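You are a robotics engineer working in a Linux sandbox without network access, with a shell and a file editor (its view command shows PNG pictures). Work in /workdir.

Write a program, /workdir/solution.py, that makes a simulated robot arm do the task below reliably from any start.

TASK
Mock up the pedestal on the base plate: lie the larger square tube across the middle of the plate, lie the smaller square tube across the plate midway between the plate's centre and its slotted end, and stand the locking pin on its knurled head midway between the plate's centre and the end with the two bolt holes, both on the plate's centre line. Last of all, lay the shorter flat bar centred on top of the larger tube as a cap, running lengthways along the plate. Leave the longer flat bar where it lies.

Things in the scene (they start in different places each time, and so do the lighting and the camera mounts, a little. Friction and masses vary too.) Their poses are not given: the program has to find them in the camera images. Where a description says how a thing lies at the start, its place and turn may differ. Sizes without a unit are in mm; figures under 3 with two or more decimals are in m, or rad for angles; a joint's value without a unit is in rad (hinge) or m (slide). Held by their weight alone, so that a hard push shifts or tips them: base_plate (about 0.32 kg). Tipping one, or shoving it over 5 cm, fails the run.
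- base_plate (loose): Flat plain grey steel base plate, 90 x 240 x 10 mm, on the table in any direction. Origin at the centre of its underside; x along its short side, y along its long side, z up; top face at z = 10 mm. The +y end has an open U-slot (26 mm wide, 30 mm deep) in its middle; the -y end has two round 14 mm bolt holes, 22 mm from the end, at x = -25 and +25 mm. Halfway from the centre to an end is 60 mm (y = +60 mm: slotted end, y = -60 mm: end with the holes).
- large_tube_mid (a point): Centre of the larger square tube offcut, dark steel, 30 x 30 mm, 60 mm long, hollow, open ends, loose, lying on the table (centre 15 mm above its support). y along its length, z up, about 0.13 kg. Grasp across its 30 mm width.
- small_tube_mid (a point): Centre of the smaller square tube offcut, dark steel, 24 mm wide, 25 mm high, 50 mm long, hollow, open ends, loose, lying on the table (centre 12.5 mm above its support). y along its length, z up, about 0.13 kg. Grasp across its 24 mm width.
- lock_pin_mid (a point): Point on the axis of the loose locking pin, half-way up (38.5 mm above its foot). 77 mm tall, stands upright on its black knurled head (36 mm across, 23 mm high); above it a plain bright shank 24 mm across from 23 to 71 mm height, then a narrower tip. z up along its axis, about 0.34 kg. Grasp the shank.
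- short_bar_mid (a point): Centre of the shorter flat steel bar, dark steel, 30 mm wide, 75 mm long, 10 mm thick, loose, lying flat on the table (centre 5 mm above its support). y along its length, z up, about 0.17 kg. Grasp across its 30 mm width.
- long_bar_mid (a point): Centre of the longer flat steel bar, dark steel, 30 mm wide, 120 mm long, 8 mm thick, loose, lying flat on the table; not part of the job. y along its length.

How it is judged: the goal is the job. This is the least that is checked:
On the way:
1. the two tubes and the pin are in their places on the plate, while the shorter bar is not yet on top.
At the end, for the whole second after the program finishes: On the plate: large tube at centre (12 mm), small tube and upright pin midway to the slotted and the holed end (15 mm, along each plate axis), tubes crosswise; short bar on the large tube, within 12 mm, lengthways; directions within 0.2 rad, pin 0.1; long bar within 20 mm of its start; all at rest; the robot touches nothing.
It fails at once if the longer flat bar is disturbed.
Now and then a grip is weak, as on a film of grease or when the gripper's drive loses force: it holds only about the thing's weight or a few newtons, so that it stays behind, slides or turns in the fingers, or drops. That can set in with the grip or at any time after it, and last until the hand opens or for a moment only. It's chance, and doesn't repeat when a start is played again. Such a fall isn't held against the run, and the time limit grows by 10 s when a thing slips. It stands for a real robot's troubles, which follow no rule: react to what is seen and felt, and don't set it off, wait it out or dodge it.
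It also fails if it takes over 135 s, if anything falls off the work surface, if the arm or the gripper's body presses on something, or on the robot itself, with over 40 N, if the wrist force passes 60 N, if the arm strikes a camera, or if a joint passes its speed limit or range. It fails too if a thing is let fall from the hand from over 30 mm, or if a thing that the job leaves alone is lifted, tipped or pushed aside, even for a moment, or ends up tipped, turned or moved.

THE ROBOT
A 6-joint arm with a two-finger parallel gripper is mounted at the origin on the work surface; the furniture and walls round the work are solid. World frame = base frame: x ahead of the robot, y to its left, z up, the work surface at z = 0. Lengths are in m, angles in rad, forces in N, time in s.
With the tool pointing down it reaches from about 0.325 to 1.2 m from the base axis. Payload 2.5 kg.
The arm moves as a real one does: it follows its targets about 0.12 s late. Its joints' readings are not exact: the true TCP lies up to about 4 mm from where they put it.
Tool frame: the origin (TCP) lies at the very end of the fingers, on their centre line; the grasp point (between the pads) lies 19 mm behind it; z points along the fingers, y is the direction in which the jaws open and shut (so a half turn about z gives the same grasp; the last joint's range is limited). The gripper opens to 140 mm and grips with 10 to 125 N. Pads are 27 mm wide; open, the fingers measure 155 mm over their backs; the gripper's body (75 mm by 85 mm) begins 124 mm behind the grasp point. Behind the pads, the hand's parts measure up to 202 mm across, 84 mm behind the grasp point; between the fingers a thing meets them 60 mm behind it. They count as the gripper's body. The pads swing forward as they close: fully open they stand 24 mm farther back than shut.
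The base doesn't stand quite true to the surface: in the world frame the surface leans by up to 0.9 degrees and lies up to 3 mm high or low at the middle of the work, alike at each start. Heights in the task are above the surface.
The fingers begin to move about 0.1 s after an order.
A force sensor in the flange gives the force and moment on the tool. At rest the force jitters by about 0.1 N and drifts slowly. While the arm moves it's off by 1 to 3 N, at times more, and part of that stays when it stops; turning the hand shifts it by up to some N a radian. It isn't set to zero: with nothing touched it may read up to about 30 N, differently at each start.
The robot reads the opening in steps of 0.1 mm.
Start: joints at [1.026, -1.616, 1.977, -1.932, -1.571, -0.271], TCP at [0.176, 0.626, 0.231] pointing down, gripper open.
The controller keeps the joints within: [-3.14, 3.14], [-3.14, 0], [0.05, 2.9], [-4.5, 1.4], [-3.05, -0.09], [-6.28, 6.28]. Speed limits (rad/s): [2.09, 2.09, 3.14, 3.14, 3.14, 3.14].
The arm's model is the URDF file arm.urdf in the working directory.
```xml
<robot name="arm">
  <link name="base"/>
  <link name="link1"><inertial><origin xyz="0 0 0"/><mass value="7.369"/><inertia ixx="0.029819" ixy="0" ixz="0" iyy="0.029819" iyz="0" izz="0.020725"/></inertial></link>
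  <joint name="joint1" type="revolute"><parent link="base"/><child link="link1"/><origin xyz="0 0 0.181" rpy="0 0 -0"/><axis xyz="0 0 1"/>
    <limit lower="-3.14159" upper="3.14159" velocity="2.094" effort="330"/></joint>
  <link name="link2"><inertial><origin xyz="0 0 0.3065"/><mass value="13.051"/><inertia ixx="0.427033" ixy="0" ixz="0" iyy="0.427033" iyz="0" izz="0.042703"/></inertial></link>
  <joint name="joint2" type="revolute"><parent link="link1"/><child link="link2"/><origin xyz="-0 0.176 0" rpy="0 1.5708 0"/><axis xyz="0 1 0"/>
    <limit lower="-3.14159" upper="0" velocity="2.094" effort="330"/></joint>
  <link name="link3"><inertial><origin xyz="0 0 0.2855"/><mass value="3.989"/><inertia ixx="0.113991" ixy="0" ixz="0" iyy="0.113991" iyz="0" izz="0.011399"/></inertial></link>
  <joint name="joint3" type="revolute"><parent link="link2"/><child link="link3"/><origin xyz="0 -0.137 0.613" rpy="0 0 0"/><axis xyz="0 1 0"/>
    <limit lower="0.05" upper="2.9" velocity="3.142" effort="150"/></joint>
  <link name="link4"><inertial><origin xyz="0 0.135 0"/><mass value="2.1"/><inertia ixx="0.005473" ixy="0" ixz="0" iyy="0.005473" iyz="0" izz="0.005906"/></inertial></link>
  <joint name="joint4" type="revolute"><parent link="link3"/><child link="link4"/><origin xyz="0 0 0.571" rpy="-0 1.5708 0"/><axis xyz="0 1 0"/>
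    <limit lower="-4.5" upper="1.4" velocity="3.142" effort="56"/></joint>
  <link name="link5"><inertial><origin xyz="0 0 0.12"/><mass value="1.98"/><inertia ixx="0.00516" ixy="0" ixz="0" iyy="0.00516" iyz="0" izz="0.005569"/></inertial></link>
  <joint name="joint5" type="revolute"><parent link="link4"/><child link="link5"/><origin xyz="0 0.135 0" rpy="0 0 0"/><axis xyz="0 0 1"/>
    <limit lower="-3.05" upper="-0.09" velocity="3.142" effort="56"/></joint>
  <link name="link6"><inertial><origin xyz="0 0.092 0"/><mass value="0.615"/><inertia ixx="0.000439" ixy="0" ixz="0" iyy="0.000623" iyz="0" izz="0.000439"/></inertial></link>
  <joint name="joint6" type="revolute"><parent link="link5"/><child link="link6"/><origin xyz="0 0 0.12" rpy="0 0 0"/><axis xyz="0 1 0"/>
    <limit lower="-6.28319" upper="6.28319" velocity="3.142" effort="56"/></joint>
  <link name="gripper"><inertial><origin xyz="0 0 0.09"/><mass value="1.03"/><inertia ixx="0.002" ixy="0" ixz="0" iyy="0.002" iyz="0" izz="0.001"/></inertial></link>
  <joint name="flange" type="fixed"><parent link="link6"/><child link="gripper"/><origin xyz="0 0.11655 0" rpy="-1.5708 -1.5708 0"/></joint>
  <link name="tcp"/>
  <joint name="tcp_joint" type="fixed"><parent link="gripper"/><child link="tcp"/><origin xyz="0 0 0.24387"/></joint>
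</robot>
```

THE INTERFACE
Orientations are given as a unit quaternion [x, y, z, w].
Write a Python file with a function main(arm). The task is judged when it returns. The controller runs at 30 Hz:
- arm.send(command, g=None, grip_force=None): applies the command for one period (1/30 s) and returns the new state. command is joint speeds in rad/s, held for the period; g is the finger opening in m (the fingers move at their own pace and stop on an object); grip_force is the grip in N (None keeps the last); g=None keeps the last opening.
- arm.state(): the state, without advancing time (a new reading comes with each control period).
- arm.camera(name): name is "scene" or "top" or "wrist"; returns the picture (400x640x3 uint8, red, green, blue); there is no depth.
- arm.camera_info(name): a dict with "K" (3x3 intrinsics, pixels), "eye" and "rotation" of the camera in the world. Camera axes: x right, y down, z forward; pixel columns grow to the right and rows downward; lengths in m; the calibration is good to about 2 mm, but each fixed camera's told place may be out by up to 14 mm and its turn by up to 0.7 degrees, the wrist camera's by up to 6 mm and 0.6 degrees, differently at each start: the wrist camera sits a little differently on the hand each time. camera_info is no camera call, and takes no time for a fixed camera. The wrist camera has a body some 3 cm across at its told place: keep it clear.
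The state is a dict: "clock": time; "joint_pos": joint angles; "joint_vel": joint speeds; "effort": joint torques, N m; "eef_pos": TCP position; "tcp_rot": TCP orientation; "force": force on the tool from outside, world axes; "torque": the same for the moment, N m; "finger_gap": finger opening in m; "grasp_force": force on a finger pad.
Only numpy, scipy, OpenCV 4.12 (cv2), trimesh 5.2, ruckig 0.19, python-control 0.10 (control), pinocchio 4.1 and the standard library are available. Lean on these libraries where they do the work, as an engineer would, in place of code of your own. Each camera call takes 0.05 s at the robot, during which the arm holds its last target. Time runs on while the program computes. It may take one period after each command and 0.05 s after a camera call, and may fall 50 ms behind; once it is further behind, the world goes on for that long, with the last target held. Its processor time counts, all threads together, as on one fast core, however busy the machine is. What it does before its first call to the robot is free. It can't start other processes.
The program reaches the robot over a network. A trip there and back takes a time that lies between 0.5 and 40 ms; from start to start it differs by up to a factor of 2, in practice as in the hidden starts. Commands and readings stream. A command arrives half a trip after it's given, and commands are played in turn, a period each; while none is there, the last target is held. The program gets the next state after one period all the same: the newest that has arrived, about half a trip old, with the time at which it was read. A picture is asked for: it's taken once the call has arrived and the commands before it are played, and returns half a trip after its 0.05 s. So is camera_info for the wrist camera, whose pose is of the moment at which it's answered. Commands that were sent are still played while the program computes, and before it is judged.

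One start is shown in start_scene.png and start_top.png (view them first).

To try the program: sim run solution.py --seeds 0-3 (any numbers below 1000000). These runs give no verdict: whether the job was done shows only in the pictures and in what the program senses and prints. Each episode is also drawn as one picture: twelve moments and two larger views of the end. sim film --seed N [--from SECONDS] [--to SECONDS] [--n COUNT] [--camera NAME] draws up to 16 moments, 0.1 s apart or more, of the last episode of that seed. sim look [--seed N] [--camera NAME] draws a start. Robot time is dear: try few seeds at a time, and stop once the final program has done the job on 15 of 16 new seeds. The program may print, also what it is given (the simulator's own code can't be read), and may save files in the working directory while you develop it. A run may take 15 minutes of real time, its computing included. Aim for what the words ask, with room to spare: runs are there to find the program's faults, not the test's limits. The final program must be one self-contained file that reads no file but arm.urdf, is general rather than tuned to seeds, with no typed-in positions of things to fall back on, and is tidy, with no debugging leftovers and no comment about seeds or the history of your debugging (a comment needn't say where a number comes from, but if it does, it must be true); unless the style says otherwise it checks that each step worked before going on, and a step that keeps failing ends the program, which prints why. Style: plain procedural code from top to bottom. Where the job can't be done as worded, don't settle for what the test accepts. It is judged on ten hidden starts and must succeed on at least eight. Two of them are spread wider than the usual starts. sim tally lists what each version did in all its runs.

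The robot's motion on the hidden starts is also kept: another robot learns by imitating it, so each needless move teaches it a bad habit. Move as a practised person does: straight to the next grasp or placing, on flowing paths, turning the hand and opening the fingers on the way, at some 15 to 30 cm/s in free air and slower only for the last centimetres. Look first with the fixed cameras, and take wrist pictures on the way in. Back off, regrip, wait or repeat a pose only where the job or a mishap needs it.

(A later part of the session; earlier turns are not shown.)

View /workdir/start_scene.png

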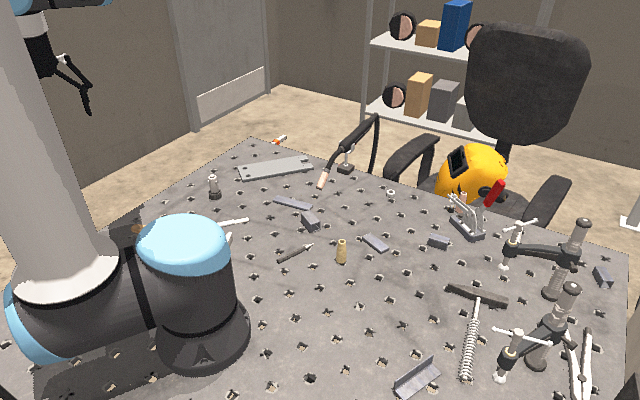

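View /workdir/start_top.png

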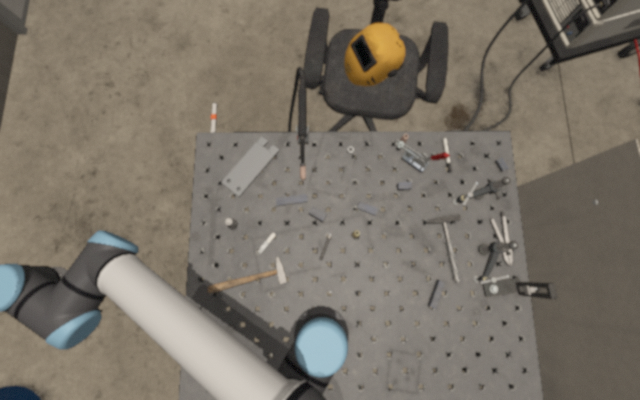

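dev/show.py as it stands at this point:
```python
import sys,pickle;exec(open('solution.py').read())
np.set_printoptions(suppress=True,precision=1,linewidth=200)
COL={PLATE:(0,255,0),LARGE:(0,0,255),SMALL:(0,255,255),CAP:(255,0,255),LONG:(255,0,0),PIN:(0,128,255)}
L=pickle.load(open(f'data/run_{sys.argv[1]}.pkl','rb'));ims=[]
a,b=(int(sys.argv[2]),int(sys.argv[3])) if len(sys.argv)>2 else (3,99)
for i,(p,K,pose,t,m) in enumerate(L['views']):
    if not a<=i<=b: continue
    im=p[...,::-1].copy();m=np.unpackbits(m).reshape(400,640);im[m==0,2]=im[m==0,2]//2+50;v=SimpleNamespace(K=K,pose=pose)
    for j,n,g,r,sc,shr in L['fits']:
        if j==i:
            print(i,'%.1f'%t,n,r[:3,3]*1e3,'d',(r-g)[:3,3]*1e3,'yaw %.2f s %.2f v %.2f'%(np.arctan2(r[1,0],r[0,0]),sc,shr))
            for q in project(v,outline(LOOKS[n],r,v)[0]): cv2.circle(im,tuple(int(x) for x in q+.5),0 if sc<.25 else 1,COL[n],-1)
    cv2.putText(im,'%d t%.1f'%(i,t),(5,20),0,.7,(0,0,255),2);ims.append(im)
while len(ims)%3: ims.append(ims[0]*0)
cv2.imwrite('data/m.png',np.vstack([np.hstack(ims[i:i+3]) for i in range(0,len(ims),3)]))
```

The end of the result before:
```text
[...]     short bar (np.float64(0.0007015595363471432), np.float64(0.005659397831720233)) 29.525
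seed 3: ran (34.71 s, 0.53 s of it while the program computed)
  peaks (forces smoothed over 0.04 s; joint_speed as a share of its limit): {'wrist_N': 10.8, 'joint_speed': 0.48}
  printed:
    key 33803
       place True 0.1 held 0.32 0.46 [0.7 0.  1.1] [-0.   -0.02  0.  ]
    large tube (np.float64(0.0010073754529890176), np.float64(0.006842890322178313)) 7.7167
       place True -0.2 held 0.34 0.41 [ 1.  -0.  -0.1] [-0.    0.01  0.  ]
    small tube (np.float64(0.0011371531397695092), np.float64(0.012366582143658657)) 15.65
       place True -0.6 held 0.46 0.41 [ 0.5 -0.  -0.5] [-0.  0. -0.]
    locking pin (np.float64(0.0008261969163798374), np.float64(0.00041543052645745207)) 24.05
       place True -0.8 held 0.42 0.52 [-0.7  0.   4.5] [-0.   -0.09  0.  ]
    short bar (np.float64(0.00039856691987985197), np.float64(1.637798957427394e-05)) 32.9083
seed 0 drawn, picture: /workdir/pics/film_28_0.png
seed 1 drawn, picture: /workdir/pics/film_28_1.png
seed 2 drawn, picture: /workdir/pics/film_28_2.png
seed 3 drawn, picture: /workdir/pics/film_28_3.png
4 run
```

```bash
cd /workdir; python3 dev/show.py 34297
```

View /workdir/data/m.png

View /workdir/pics/film_28_0.png

```text
3 2.0 large tube [378.8 249.3  15. ] d [-9.8 -8.   0. ] yaw 0.56 s 0.55 v 0.85
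4 2.7 large tube [378.  251.4  15. ] d [-0.9  2.1  0. ] yaw 0.55 s 0.55 v 1.00
4 2.7 long bar [395.8 125.    4. ] d [-1.3  1.9  0. ] yaw 3.04 s 0.37 v 0.35
5 6.2 large tube [510.1 115.   88.9] d [0.7 0.1 0.3] yaw -1.44 s 0.39 v 0.43
5 6.2 base plate [508.  119.9   5. ] d [-4.2  7.9  0. ] yaw -3.03 s 0.38 v 0.80
6 8.0 large tube [508.8 120.3  25. ] d [1.1 0.5 0. ] yaw -1.47 s 0.54 v 1.00
6 8.0 short bar [475.3 -87.5   5. ] d [-1.9  8.7  0. ] yaw 0.27 s 0.58 v 0.79
7 9.3 small tube [ 551.6 -243.    12.5] d [ 0.  10.2  0. ] yaw 0.84 s 0.57 v 1.00
7 9.3 locking pin [ 373.5 -290.1   38.5] d [1.4 4.5 0. ] yaw 0.00 s 0.40 v 0.67
8 10.0 small tube [ 551.3 -242.6   12.5] d [-0.3  0.3  0. ] yaw 0.83 s 0.54 v 1.00
9 13.2 small tube [516.1  51.4  93.4] d [0.4 0.  1.4] yaw 1.66 s 0.40 v 0.40
9 13.2 base plate [507.3 120.5   5. ] d [-0.6  0.6  0. ] yaw -3.03 s 0.38 v 0.77
10 14.9 small tube [514.4  60.7  22.5] d [ 0.6 -0.2  0. ] yaw 1.69 s 0.59 v 1.00
10 14.9 long bar [390.3 130.2   4. ] d [-6.8  7.1  0. ] yaw 3.04 s 0.49 v 0.44
11 16.3 long bar [390.3 135.2   4. ] d [-6.8 12.1  0. ] yaw 3.04 s 0.64 v 1.00
12 17.0 locking pin [ 372.8 -287.9   38.5] d [0.6 6.8 0. ] yaw 0.00 s 0.65 v 1.00
13 20.9 locking pin [501.6 170.6 109.2] d [3.7 0.4 1. ] yaw 0.11 s 0.27 v 0.46
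13 20.9 base plate [508.2 119.6   5. ] d [ 0.9 -0.9  0. ] yaw -3.03 s 0.38 v 0.89
14 22.7 locking pin [502.8 179.   48.5] d [ 1.4 -0.2  0. ] yaw 0.11 s 0.36 v 0.97
15 24.2 short bar [476.5 -84.1   5. ] d [1.2 3.4 0. ] yaw 0.25 s 0.51 v 1.00
16 26.9 short bar [507.4 114.7  96.4] d [-0.2  1.4 -2.4] yaw 0.12 s 0.37 v 0.52
16 26.9 base plate [510.  120.5   5. ] d [1.8 0.9 0. ] yaw -3.03 s 0.29 v 0.71
17 28.7 short bar [509.2 121.   45. ] d [0.6 0.6 0. ] yaw 0.13 s 0.46 v 0.98
```

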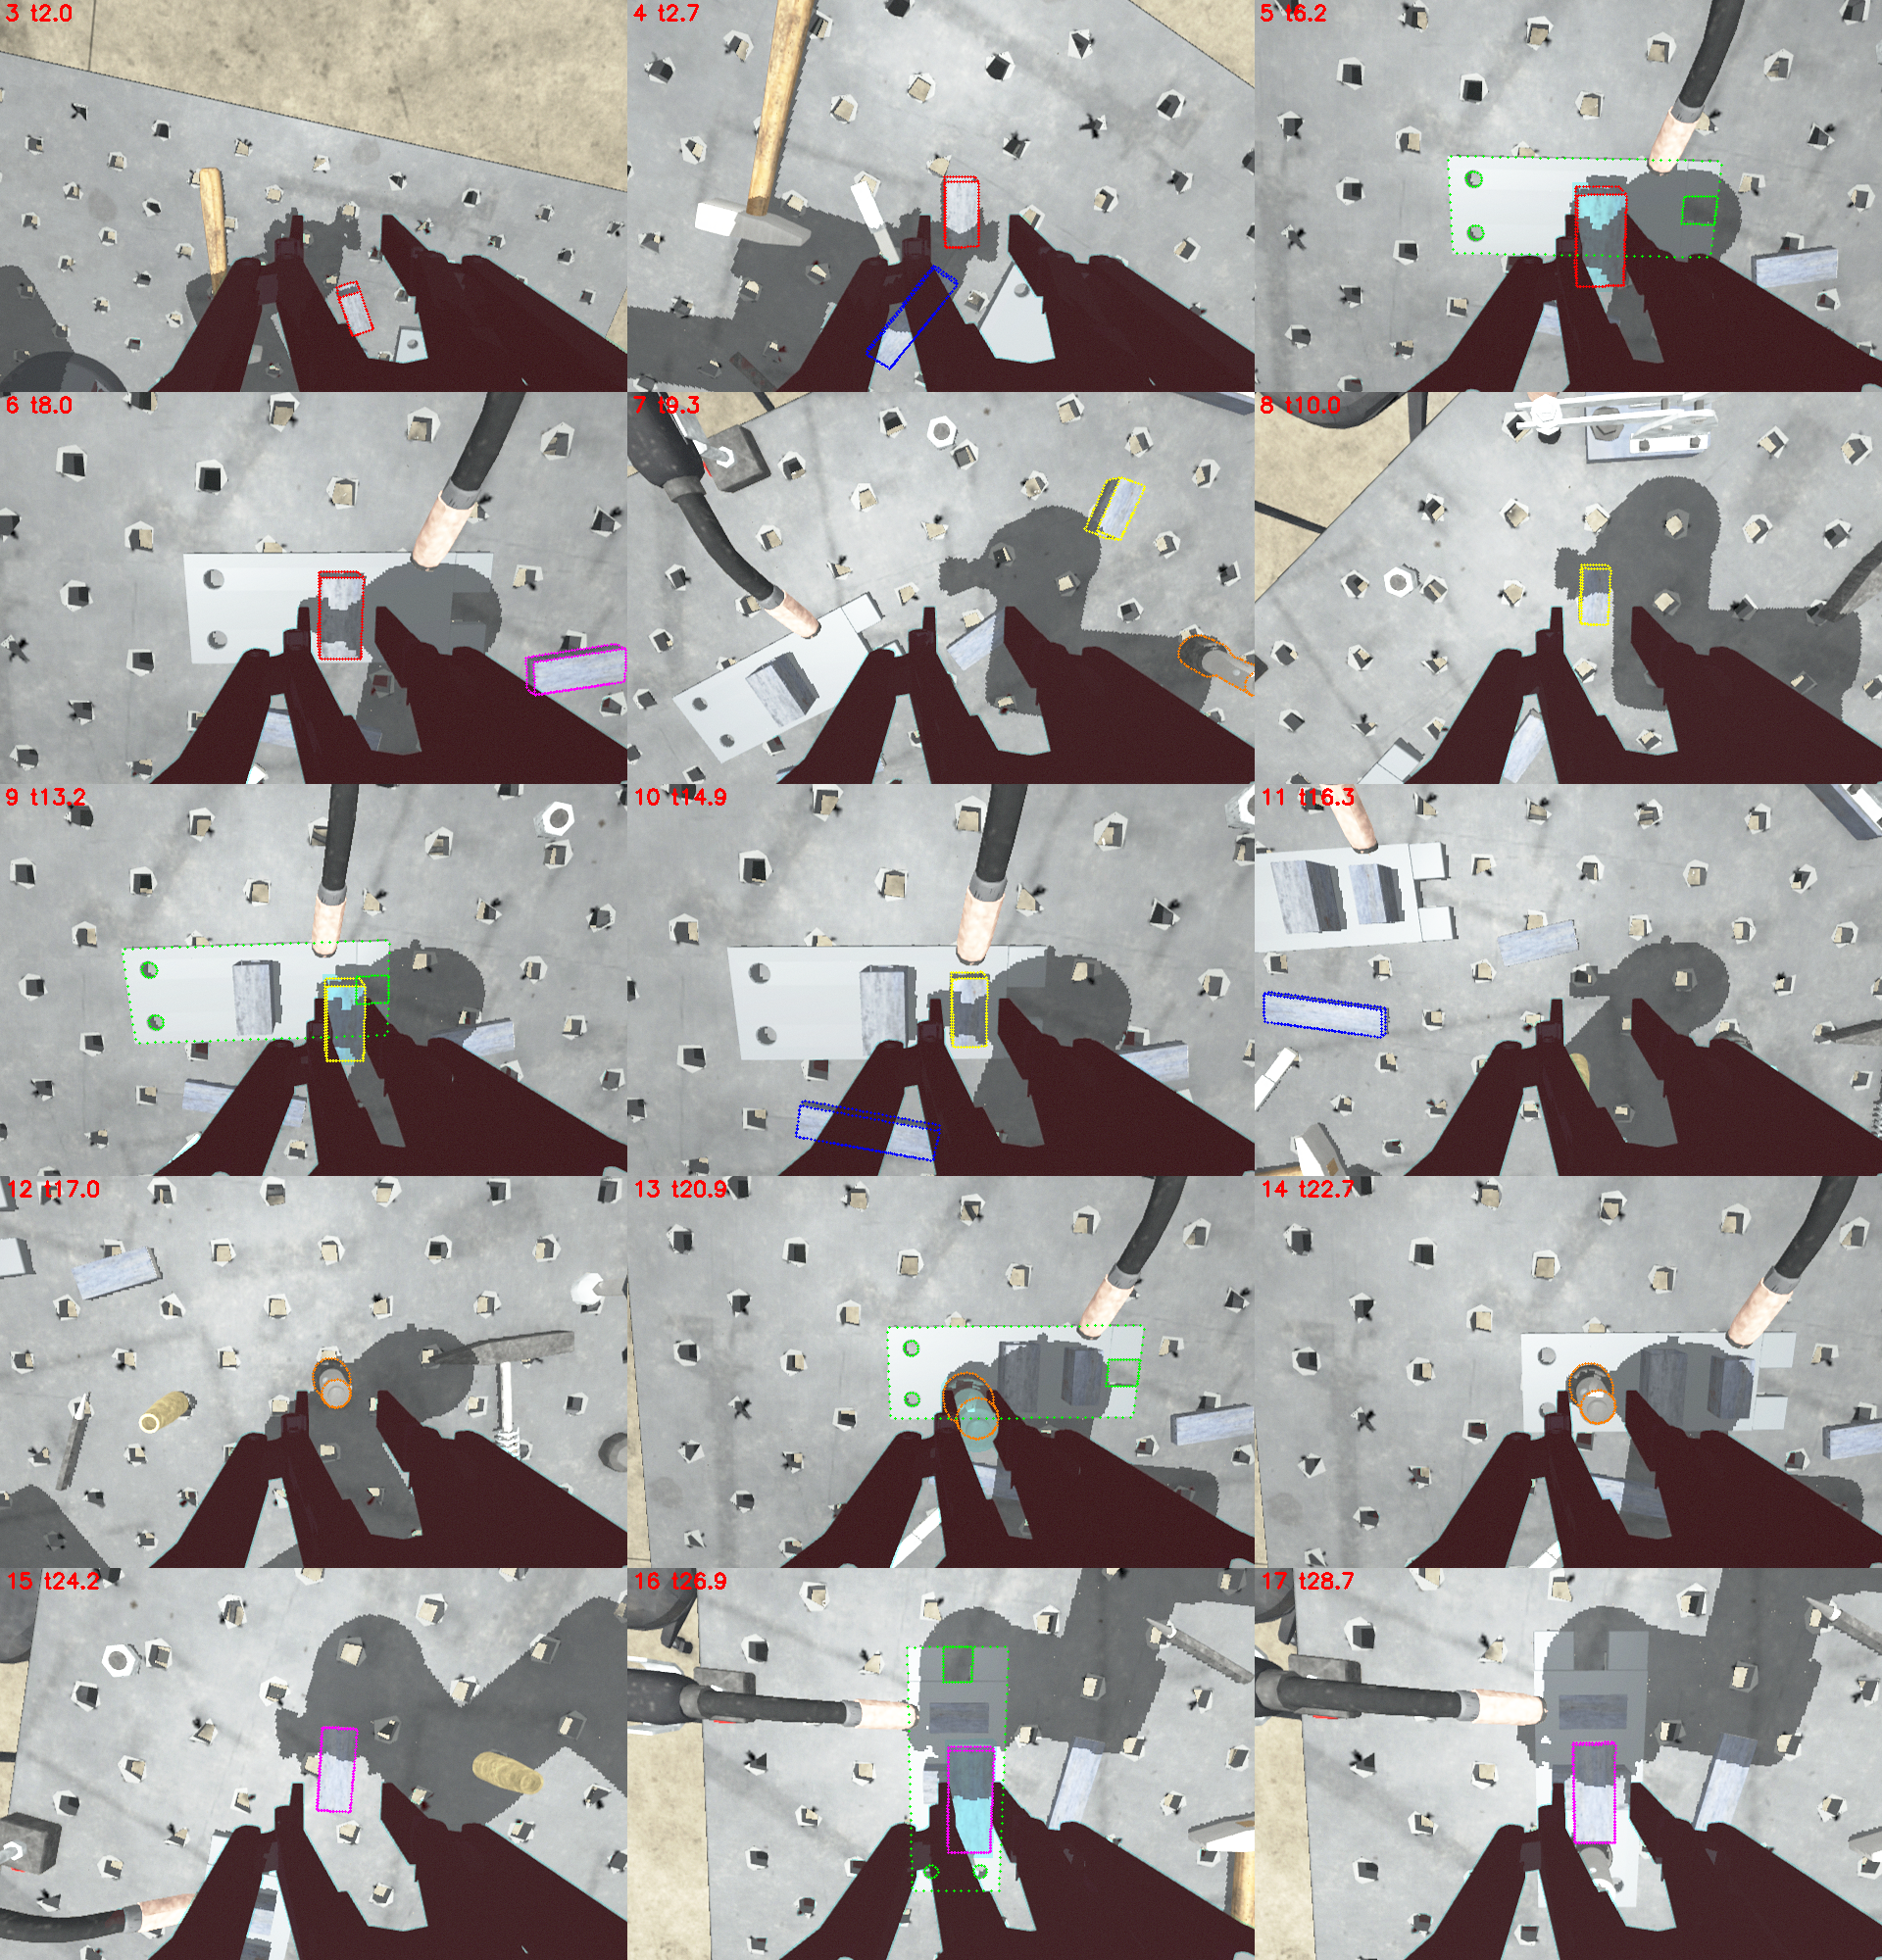

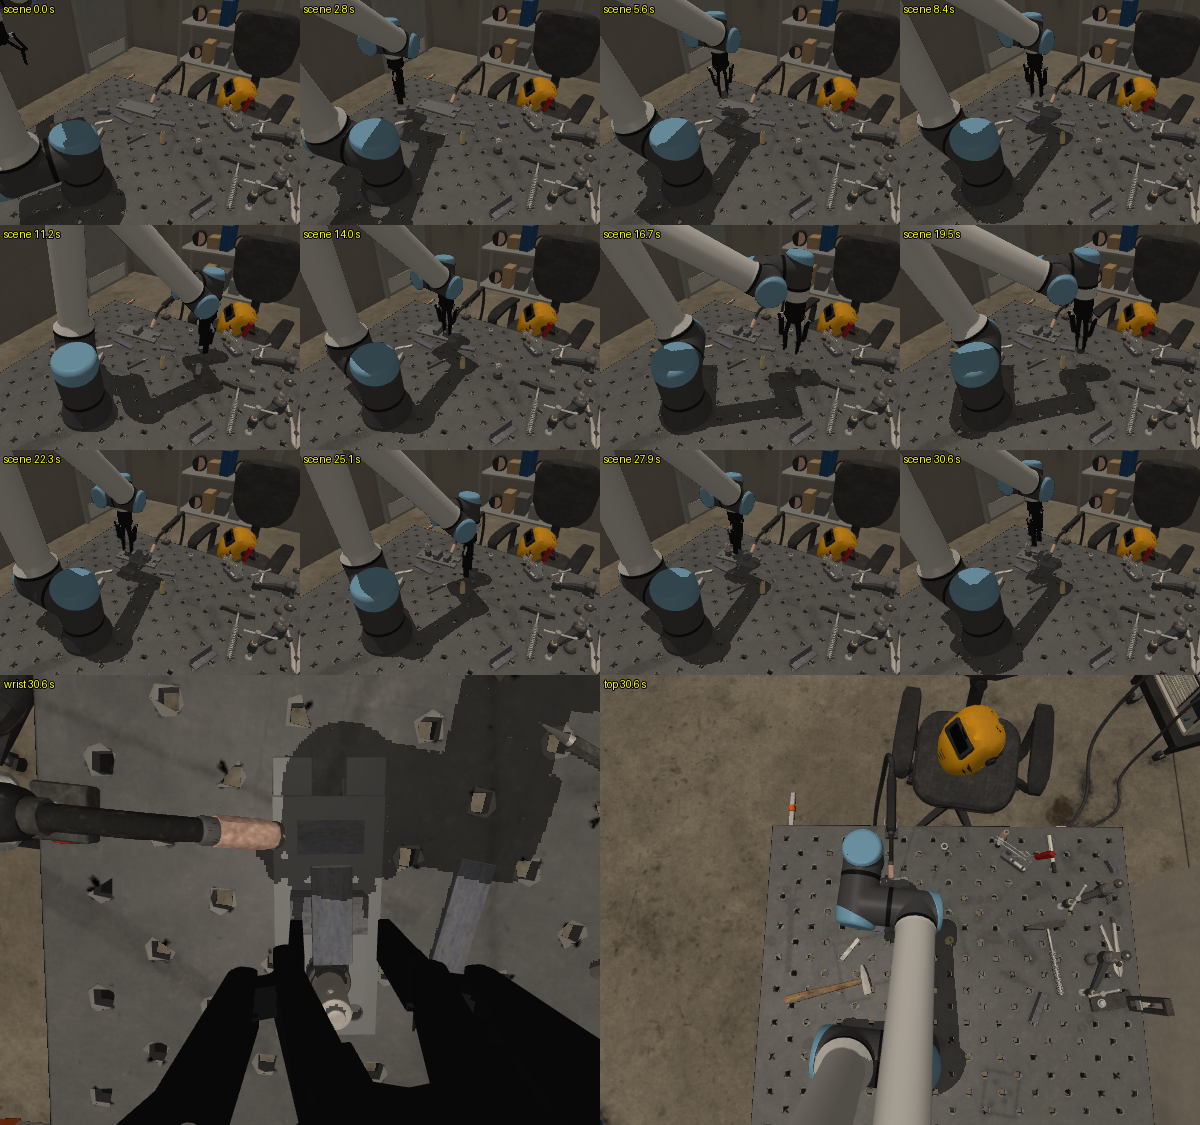

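```bash
cd /workdir; cat > dev/plot.py <<'E'
import sys,pickle,numpy as np,cv2
L=pickle.load(open(f'data/run_{sys.argv[1]}.pkl','rb'))['steps']
t=np.array([s[2]['clock'] for s in L]);P=np.array([s[2]['eef_pos'] for s in L]);F=np.array([s[2]['force'] for s in L])
a,b=(float(sys.argv[2]),float(sys.argv[3])) if len(sys.argv)>2 else (0,t[-1])
v=np.gradient(P,t,axis=0)
rows=[('speed xy/z/all',[np.hypot(v[:,0],v[:,1]),abs(v[:,2]),np.linalg.norm(v,axis=1)],0,.4),('z',[P[:,2]],0,.25),('yaw',[np.array([s[1][3] for s in L]),np.array([s[1][4] for s in L])],-3,3),('gap',[np.array([s[2]['finger_gap'] for s in L])],0,.07),('gf',[np.array([s[2]['grasp_force'] for s in L])],0,40),('F',list((F-F[0]).T),-10,15)]
im=np.full((180*len(rows),1900,3),255,np.uint8)
for i,(n,ys,lo,hi) in enumerate(rows):
    cv2.putText(im,f'{n} {lo}..{hi}',(5,i*180+15),0,.5,0);cv2.line(im,(0,i*180+175),(1900,i*180+175),(200,200,200))
    for y,c in zip(ys,[(255,0,0),(0,160,0),(0,0,255)]): cv2.polylines(im,[np.c_[(t-a)/(b-a)*1900,i*180+175-(y-lo)/(hi-lo)*170].astype(np.int32)],False,c)
for k in range(int(a),int(b)+1): cv2.putText(im,str(k),(int((k-a)/(b-a)*1900),im.shape[0]-2),0,.4,0)
cv2.imwrite('data/p.png',im)
E
python3 dev/plot.py 34297; sim run dev/dbg.py --seeds 4-15 | grep -v -e drawn -e printed | sed 's/np.float64//g'
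```

View /workdir/data/p.png

```text
seed 4: ran (33.94 s, 0.39 s of it while the program computed)
  peaks (forces smoothed over 0.04 s; joint_speed as a share of its limit): {'wrist_N': 40.85, 'joint_speed': 0.37}
    key 33235
       place True 2.4 held 0.4 0.45 [0.7 0.  2.5] [ 0.   -0.03  0.  ]
    large tube ((0.0012206908288062016), (0.0007798801152443963)) 9.95
       place True -0.2 held 0.36 0.41 [ 2. -0. -4.] [-0.  -0.1  0. ]
    small tube ((0.0007909139673472977), (0.012360009216557279)) 17.6
       place True 4.3 held 0.47 0.34 [-0.7  0.   3.5] [0.   0.01 0.  ]
    locking pin ((0.002161349653973115), (0.0001781517862151539)) 23.3167
       place True -0.6 held 0.44 0.53 [1.4 0.  2.3] [ 0.   -0.11 -0.  ]
    short bar ((0.0011879119500089056), (0.029994815445274683)) 32.175
seed 5: ran (23.62 s, 0.38 s of it while the program computed)
  peaks (forces smoothed over 0.04 s; joint_speed as a share of its limit): {'wrist_N': 11.14, 'joint_speed': 0.37}
    key 33225
       place True -0.6 held 0.37 0.45 [ 0.   0.  -0.4] [-0.    0.02 -0.  ]
    large tube ((4.6584881417493713e-05), (0.0068217542039978075)) 9.9917
       place True -0.4 held 0.39 0.4 [ 0.3  0.  -0.5] [-0.  0.  0.]
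    small tube ((0.00021678992342498443), (2.6403335521188162e-05)) 17.4833
    locking pin it slipped out of the fingers 21.2667
seed 6: ran (29.67 s, 0.41 s of it while the program computed)
  peaks (forces smoothed over 0.04 s; joint_speed as a share of its limit): {'wrist_N': 16.9, 'joint_speed': 0.45}
    key 32330
       place True 2.6 held 0.41 0.46 [ 0.6 -0.   0.5] [-0.   -0.06 -0.  ]
    large tube ((0.0011309345085847588), (0.006848885056776768)) 8.7917
       place True -0.3 held 0.41 0.43 [ 1.3  0.  -0.3] [-0.    0.06 -0.  ]
    small tube ((0.0007938882073805548), (0.020594999371508133)) 16.2333
       place True -0.0 held 0.54 0.41 [ 0.3  0.  -0.2] [ 0.    0.01 -0.  ]
    locking pin ((0.0004144399308277539), (0.0007694102042321842)) 21.9667
       place True 0.0 held 0.43 0.52 [-1.1  0.   1.7] [ 0.    0.04 -0.  ]
    short bar ((3.474370307182872e-05), (0.005670022166161)) 27.8667
seed 7: ran (33.64 s, 0.68 s of it while the program computed)
  peaks (forces smoothed over 0.04 s; joint_speed as a share of its limit): {'wrist_N': 9.54, 'joint_speed': 0.34}
    key 35906
       place True -0.2 held 0.44 0.48 [ 1.   0.  -0.5] [-0.  0. -0.]
    large tube ((0.0009375431971021706), (0.010220688939793839)) 9.7417
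       place True 0.1 held 0.46 0.45 [ 0.7 -0.   1.2] [ 0.    0.02 -0.  ]
    small tube ((0.0008674065141937862), (0.008253926473315134)) 15.4583
       place True -0.4 held 0.28 0.42 [-11.    0.    9.1] [-0.    0.01  0.  ]
    locking pin ((0.0030283491559743997), (0.0006932857360908306)) 23.3917
       place True -0.6 held 0.38 0.52 [ 0.7  0.  -0.3] [-0.   -0.13 -0.  ]
    short bar ((0.00026180507419432147), (0.00036184433745105945)) 31.875
seed 8: ran (22.48 s, 0.47 s of it while the program computed)
  peaks (forces smoothed over 0.04 s; joint_speed as a share of its limit): {'wrist_N': 12.68, 'joint_speed': 0.56}
    key 35320
       place True -0.1 held 0.28 0.48 [-1.2  0.   4.6] [ 0. -0.  0.]
    large tube ((0.001208101565545183), (0.01705549463898344)) 7.2333
       place True 0.0 held 0.31 0.39 [-4.   0.   5.3] [-0.   -0.12  0.  ]
    small tube ((0.0011196072777195862), (0.020602592749157902)) 15.9333
    locking pin it slipped out of the fingers 20.1333
seed 9: ran (34.05 s, 0.56 s of it while the program computed)
  peaks (forces smoothed over 0.04 s; joint_speed as a share of its limit): {'wrist_N': 11.71, 'joint_speed': 0.37}
    key 35133
       place True -0.7 held 0.37 0.43 [-0.7 -0.   0.7] [ 0.   -0.02 -0.  ]
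    large tube ((0.0006403341330183965), (0.006806505055968866)) 10.8083
       place True -0.6 held 0.42 0.41 [ 0.3  0.  -0.2] [-0.    0.01  0.  ]
    small tube ((0.000727824650286073), (0.016502379320093553)) 19.1833
       place True 0.1 held 0.35 0.33 [ 0.7 -0.  -6.4] [ 0.   -0.01  0.  ]
    locking pin ((0.0017137339896443752), (0.00037841896175733593)) 25.3167
       place True -0.2 held 0.35 0.5 [-1.   0.   1.4] [-0.   0.1 -0. ]
    short bar ((0.0008461011021161034), (0.007380982697811891)) 32.2833
seed 10: ran (32.03 s, 0.64 s of it while the program computed)
  peaks (forces smoothed over 0.04 s; joint_speed as a share of its limit): {'wrist_N': 10.38, 'joint_speed': 0.54}
    key 35625
       place True 0.1 held 0.36 0.47 [-0.7  0.   1.3] [-0.    0.01  0.  ]
    large tube ((0.0011008263497127649), (0.006841709211236479)) 7.525
       place True -0.1 held 0.38 0.43 [-1.   0.   2.3] [0.   0.02 0.  ]
    small tube ((0.00034560504051004597), (6.201119261269836e-05)) 14.4
       place True -0.4 held 0.52 0.44 [-0.4  0.   1.2] [-0.    0.01 -0.  ]
    locking pin ((0.000997020702320439), (0.0008464928854416468)) 22.0833
       place True -0.4 held 0.39 0.52 [ 1.   0.  -6.7] [-0.    0.18  0.  ]
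    short bar ((0.0005979936988990269), (0.015858544242230415)) 30.2667
seed 11: ran (30.42 s, 0.63 s of it while the program computed)
  peaks (forces smoothed over 0.04 s; joint_speed as a share of its limit): {'wrist_N': 40.09, 'joint_speed': 0.31}
    key 35709
       place True -0.4 held 0.39 0.47 [ 1.  -0.   1.4] [0.   0.01 0.  ]
    large tube ((0.001267901144542113), (0.006830045680551551)) 7.525
       place True -0.9 held 0.4 0.41 [0.4 0.  0.2] [ 0.    0.01 -0.  ]
    small tube ((0.0002640565441453069), (0.012368376059741745)) 15.225
       place True 3.2 held 0.42 0.41 [0.6 0.  1.5] [-0.   -0.02  0.  ]
    locking pin ((0.000912185567949325), (0.0006420551509796182)) 21.025
       place True 1.9 held 0.36 0.54 [1.  0.  5.8] [-0.   -0.16 -0.  ]
    short bar ((0.0013059258240605857), (0.0028467109822745825)) 28.6917
seed 12: ran (34.48 s, 0.4 s of it while the program computed)
  peaks (forces smoothed over 0.04 s; joint_speed as a share of its limit): {'wrist_N': 12.7, 'joint_speed': 0.48}
    key 32813
       place True -0.6 held 0.38 0.48 [ 0.7  0.  -0.3] [ 0.    0.01 -0.  ]
    large tube ((0.0008249841807795295), (0.006814142404589742)) 10.9583
       place True -0.1 held 0.42 0.43 [-0.   0.   0.3] [-0.  0. -0.]
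    small tube ((0.0002847933511203841), (0.008258426488105552)) 18.475
       place True -0.3 held 0.44 0.42 [ 0.8 -0.  -0.5] [-0. -0. -0.]
    locking pin ((0.0007512866323933932), (0.0006469484380093245)) 27.175
       place True -0.1 held 0.39 0.54 [-0.4 -0.   6. ] [ 0.    0.04 -0.  ]
    short bar ((0.0007018091940228319), (0.005658577505853236)) 32.7167
seed 13: ran (32.69 s, 0.68 s of it while the program computed)
  peaks (forces smoothed over 0.04 s; joint_speed as a share of its limit): {'wrist_N': 8.9, 'joint_speed': 0.55}
    key 34235
       place True -0.6 held 0.39 0.46 [-0.4 -0.   0.4] [ 0.    0.01 -0.  ]
    large tube ((0.0003961739591653709), (1.7709520724151803e-05)) 10.4
       place True -0.8 held 0.4 0.41 [ 0.   0.  -1.9] [-0.    0.04  0.  ]
    small tube ((0.0008553859533227316), (0.01236405690285586)) 18.4
       place True -0.0 held 0.27 0.34 [-1.7 -0.   7.7] [-0.    0.01 -0.  ]
    locking pin ((0.01021460022935365), (0.0007588553226180946)) 24.7167
       place True -0.2 held 0.39 0.48 [-1.  -0.   3.1] [-0.  0. -0.]
    short bar ((0.0008973687339746953), (0.008500750907911216)) 30.8917
seed 14: ran (13.89 s, 0.58 s of it while the program computed)
  peaks (forces smoothed over 0.04 s; joint_speed as a share of its limit): {'wrist_N': 9.93, 'joint_speed': 0.26}
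    key 33968
       place True -0.2 held 0.37 0.45 [-0.7  0.  -0.3] [ 0.   -0.01  0.  ]
    large tube ((0.00157715352269259), (0.006800003595975894)) 7.3333
    small tube it slipped out of the fingers 11.5417
seed 15: ran (32.45 s, 0.69 s of it while the program computed)
  peaks (forces smoothed over 0.04 s; joint_speed as a share of its limit): {'wrist_N': 12.4, 'joint_speed': 0.62}
    key 36424
       place True 0.2 held 0.37 0.48 [ 2.4  0.  -0.9] [-0.    0.01  0.  ]
    large tube ((0.0019158229849760148), (0.006849431951017676)) 8.9417
       place True -0.7 held 0.37 0.36 [-0.3  0.  -0.4] [-0.   -0.01  0.  ]
    small tube ((0.0007501343516180313), (0.00012874294646723024)) 17.4833
       place True 0.2 held 0.55 0.45 [ 2.5  0.  -0.2] [ 0. -0.  0.]
    locking pin ((0.0019358559370163603), (0.0011192514201015785)) 23.15
       place True -0.2 held 0.38 0.52 [-1.3  0.  -1.6] [ 0.    0.11 -0.  ]
    short bar ((0.002091420183940648), (0.010178663770946306)) 30.6833
12 run
```

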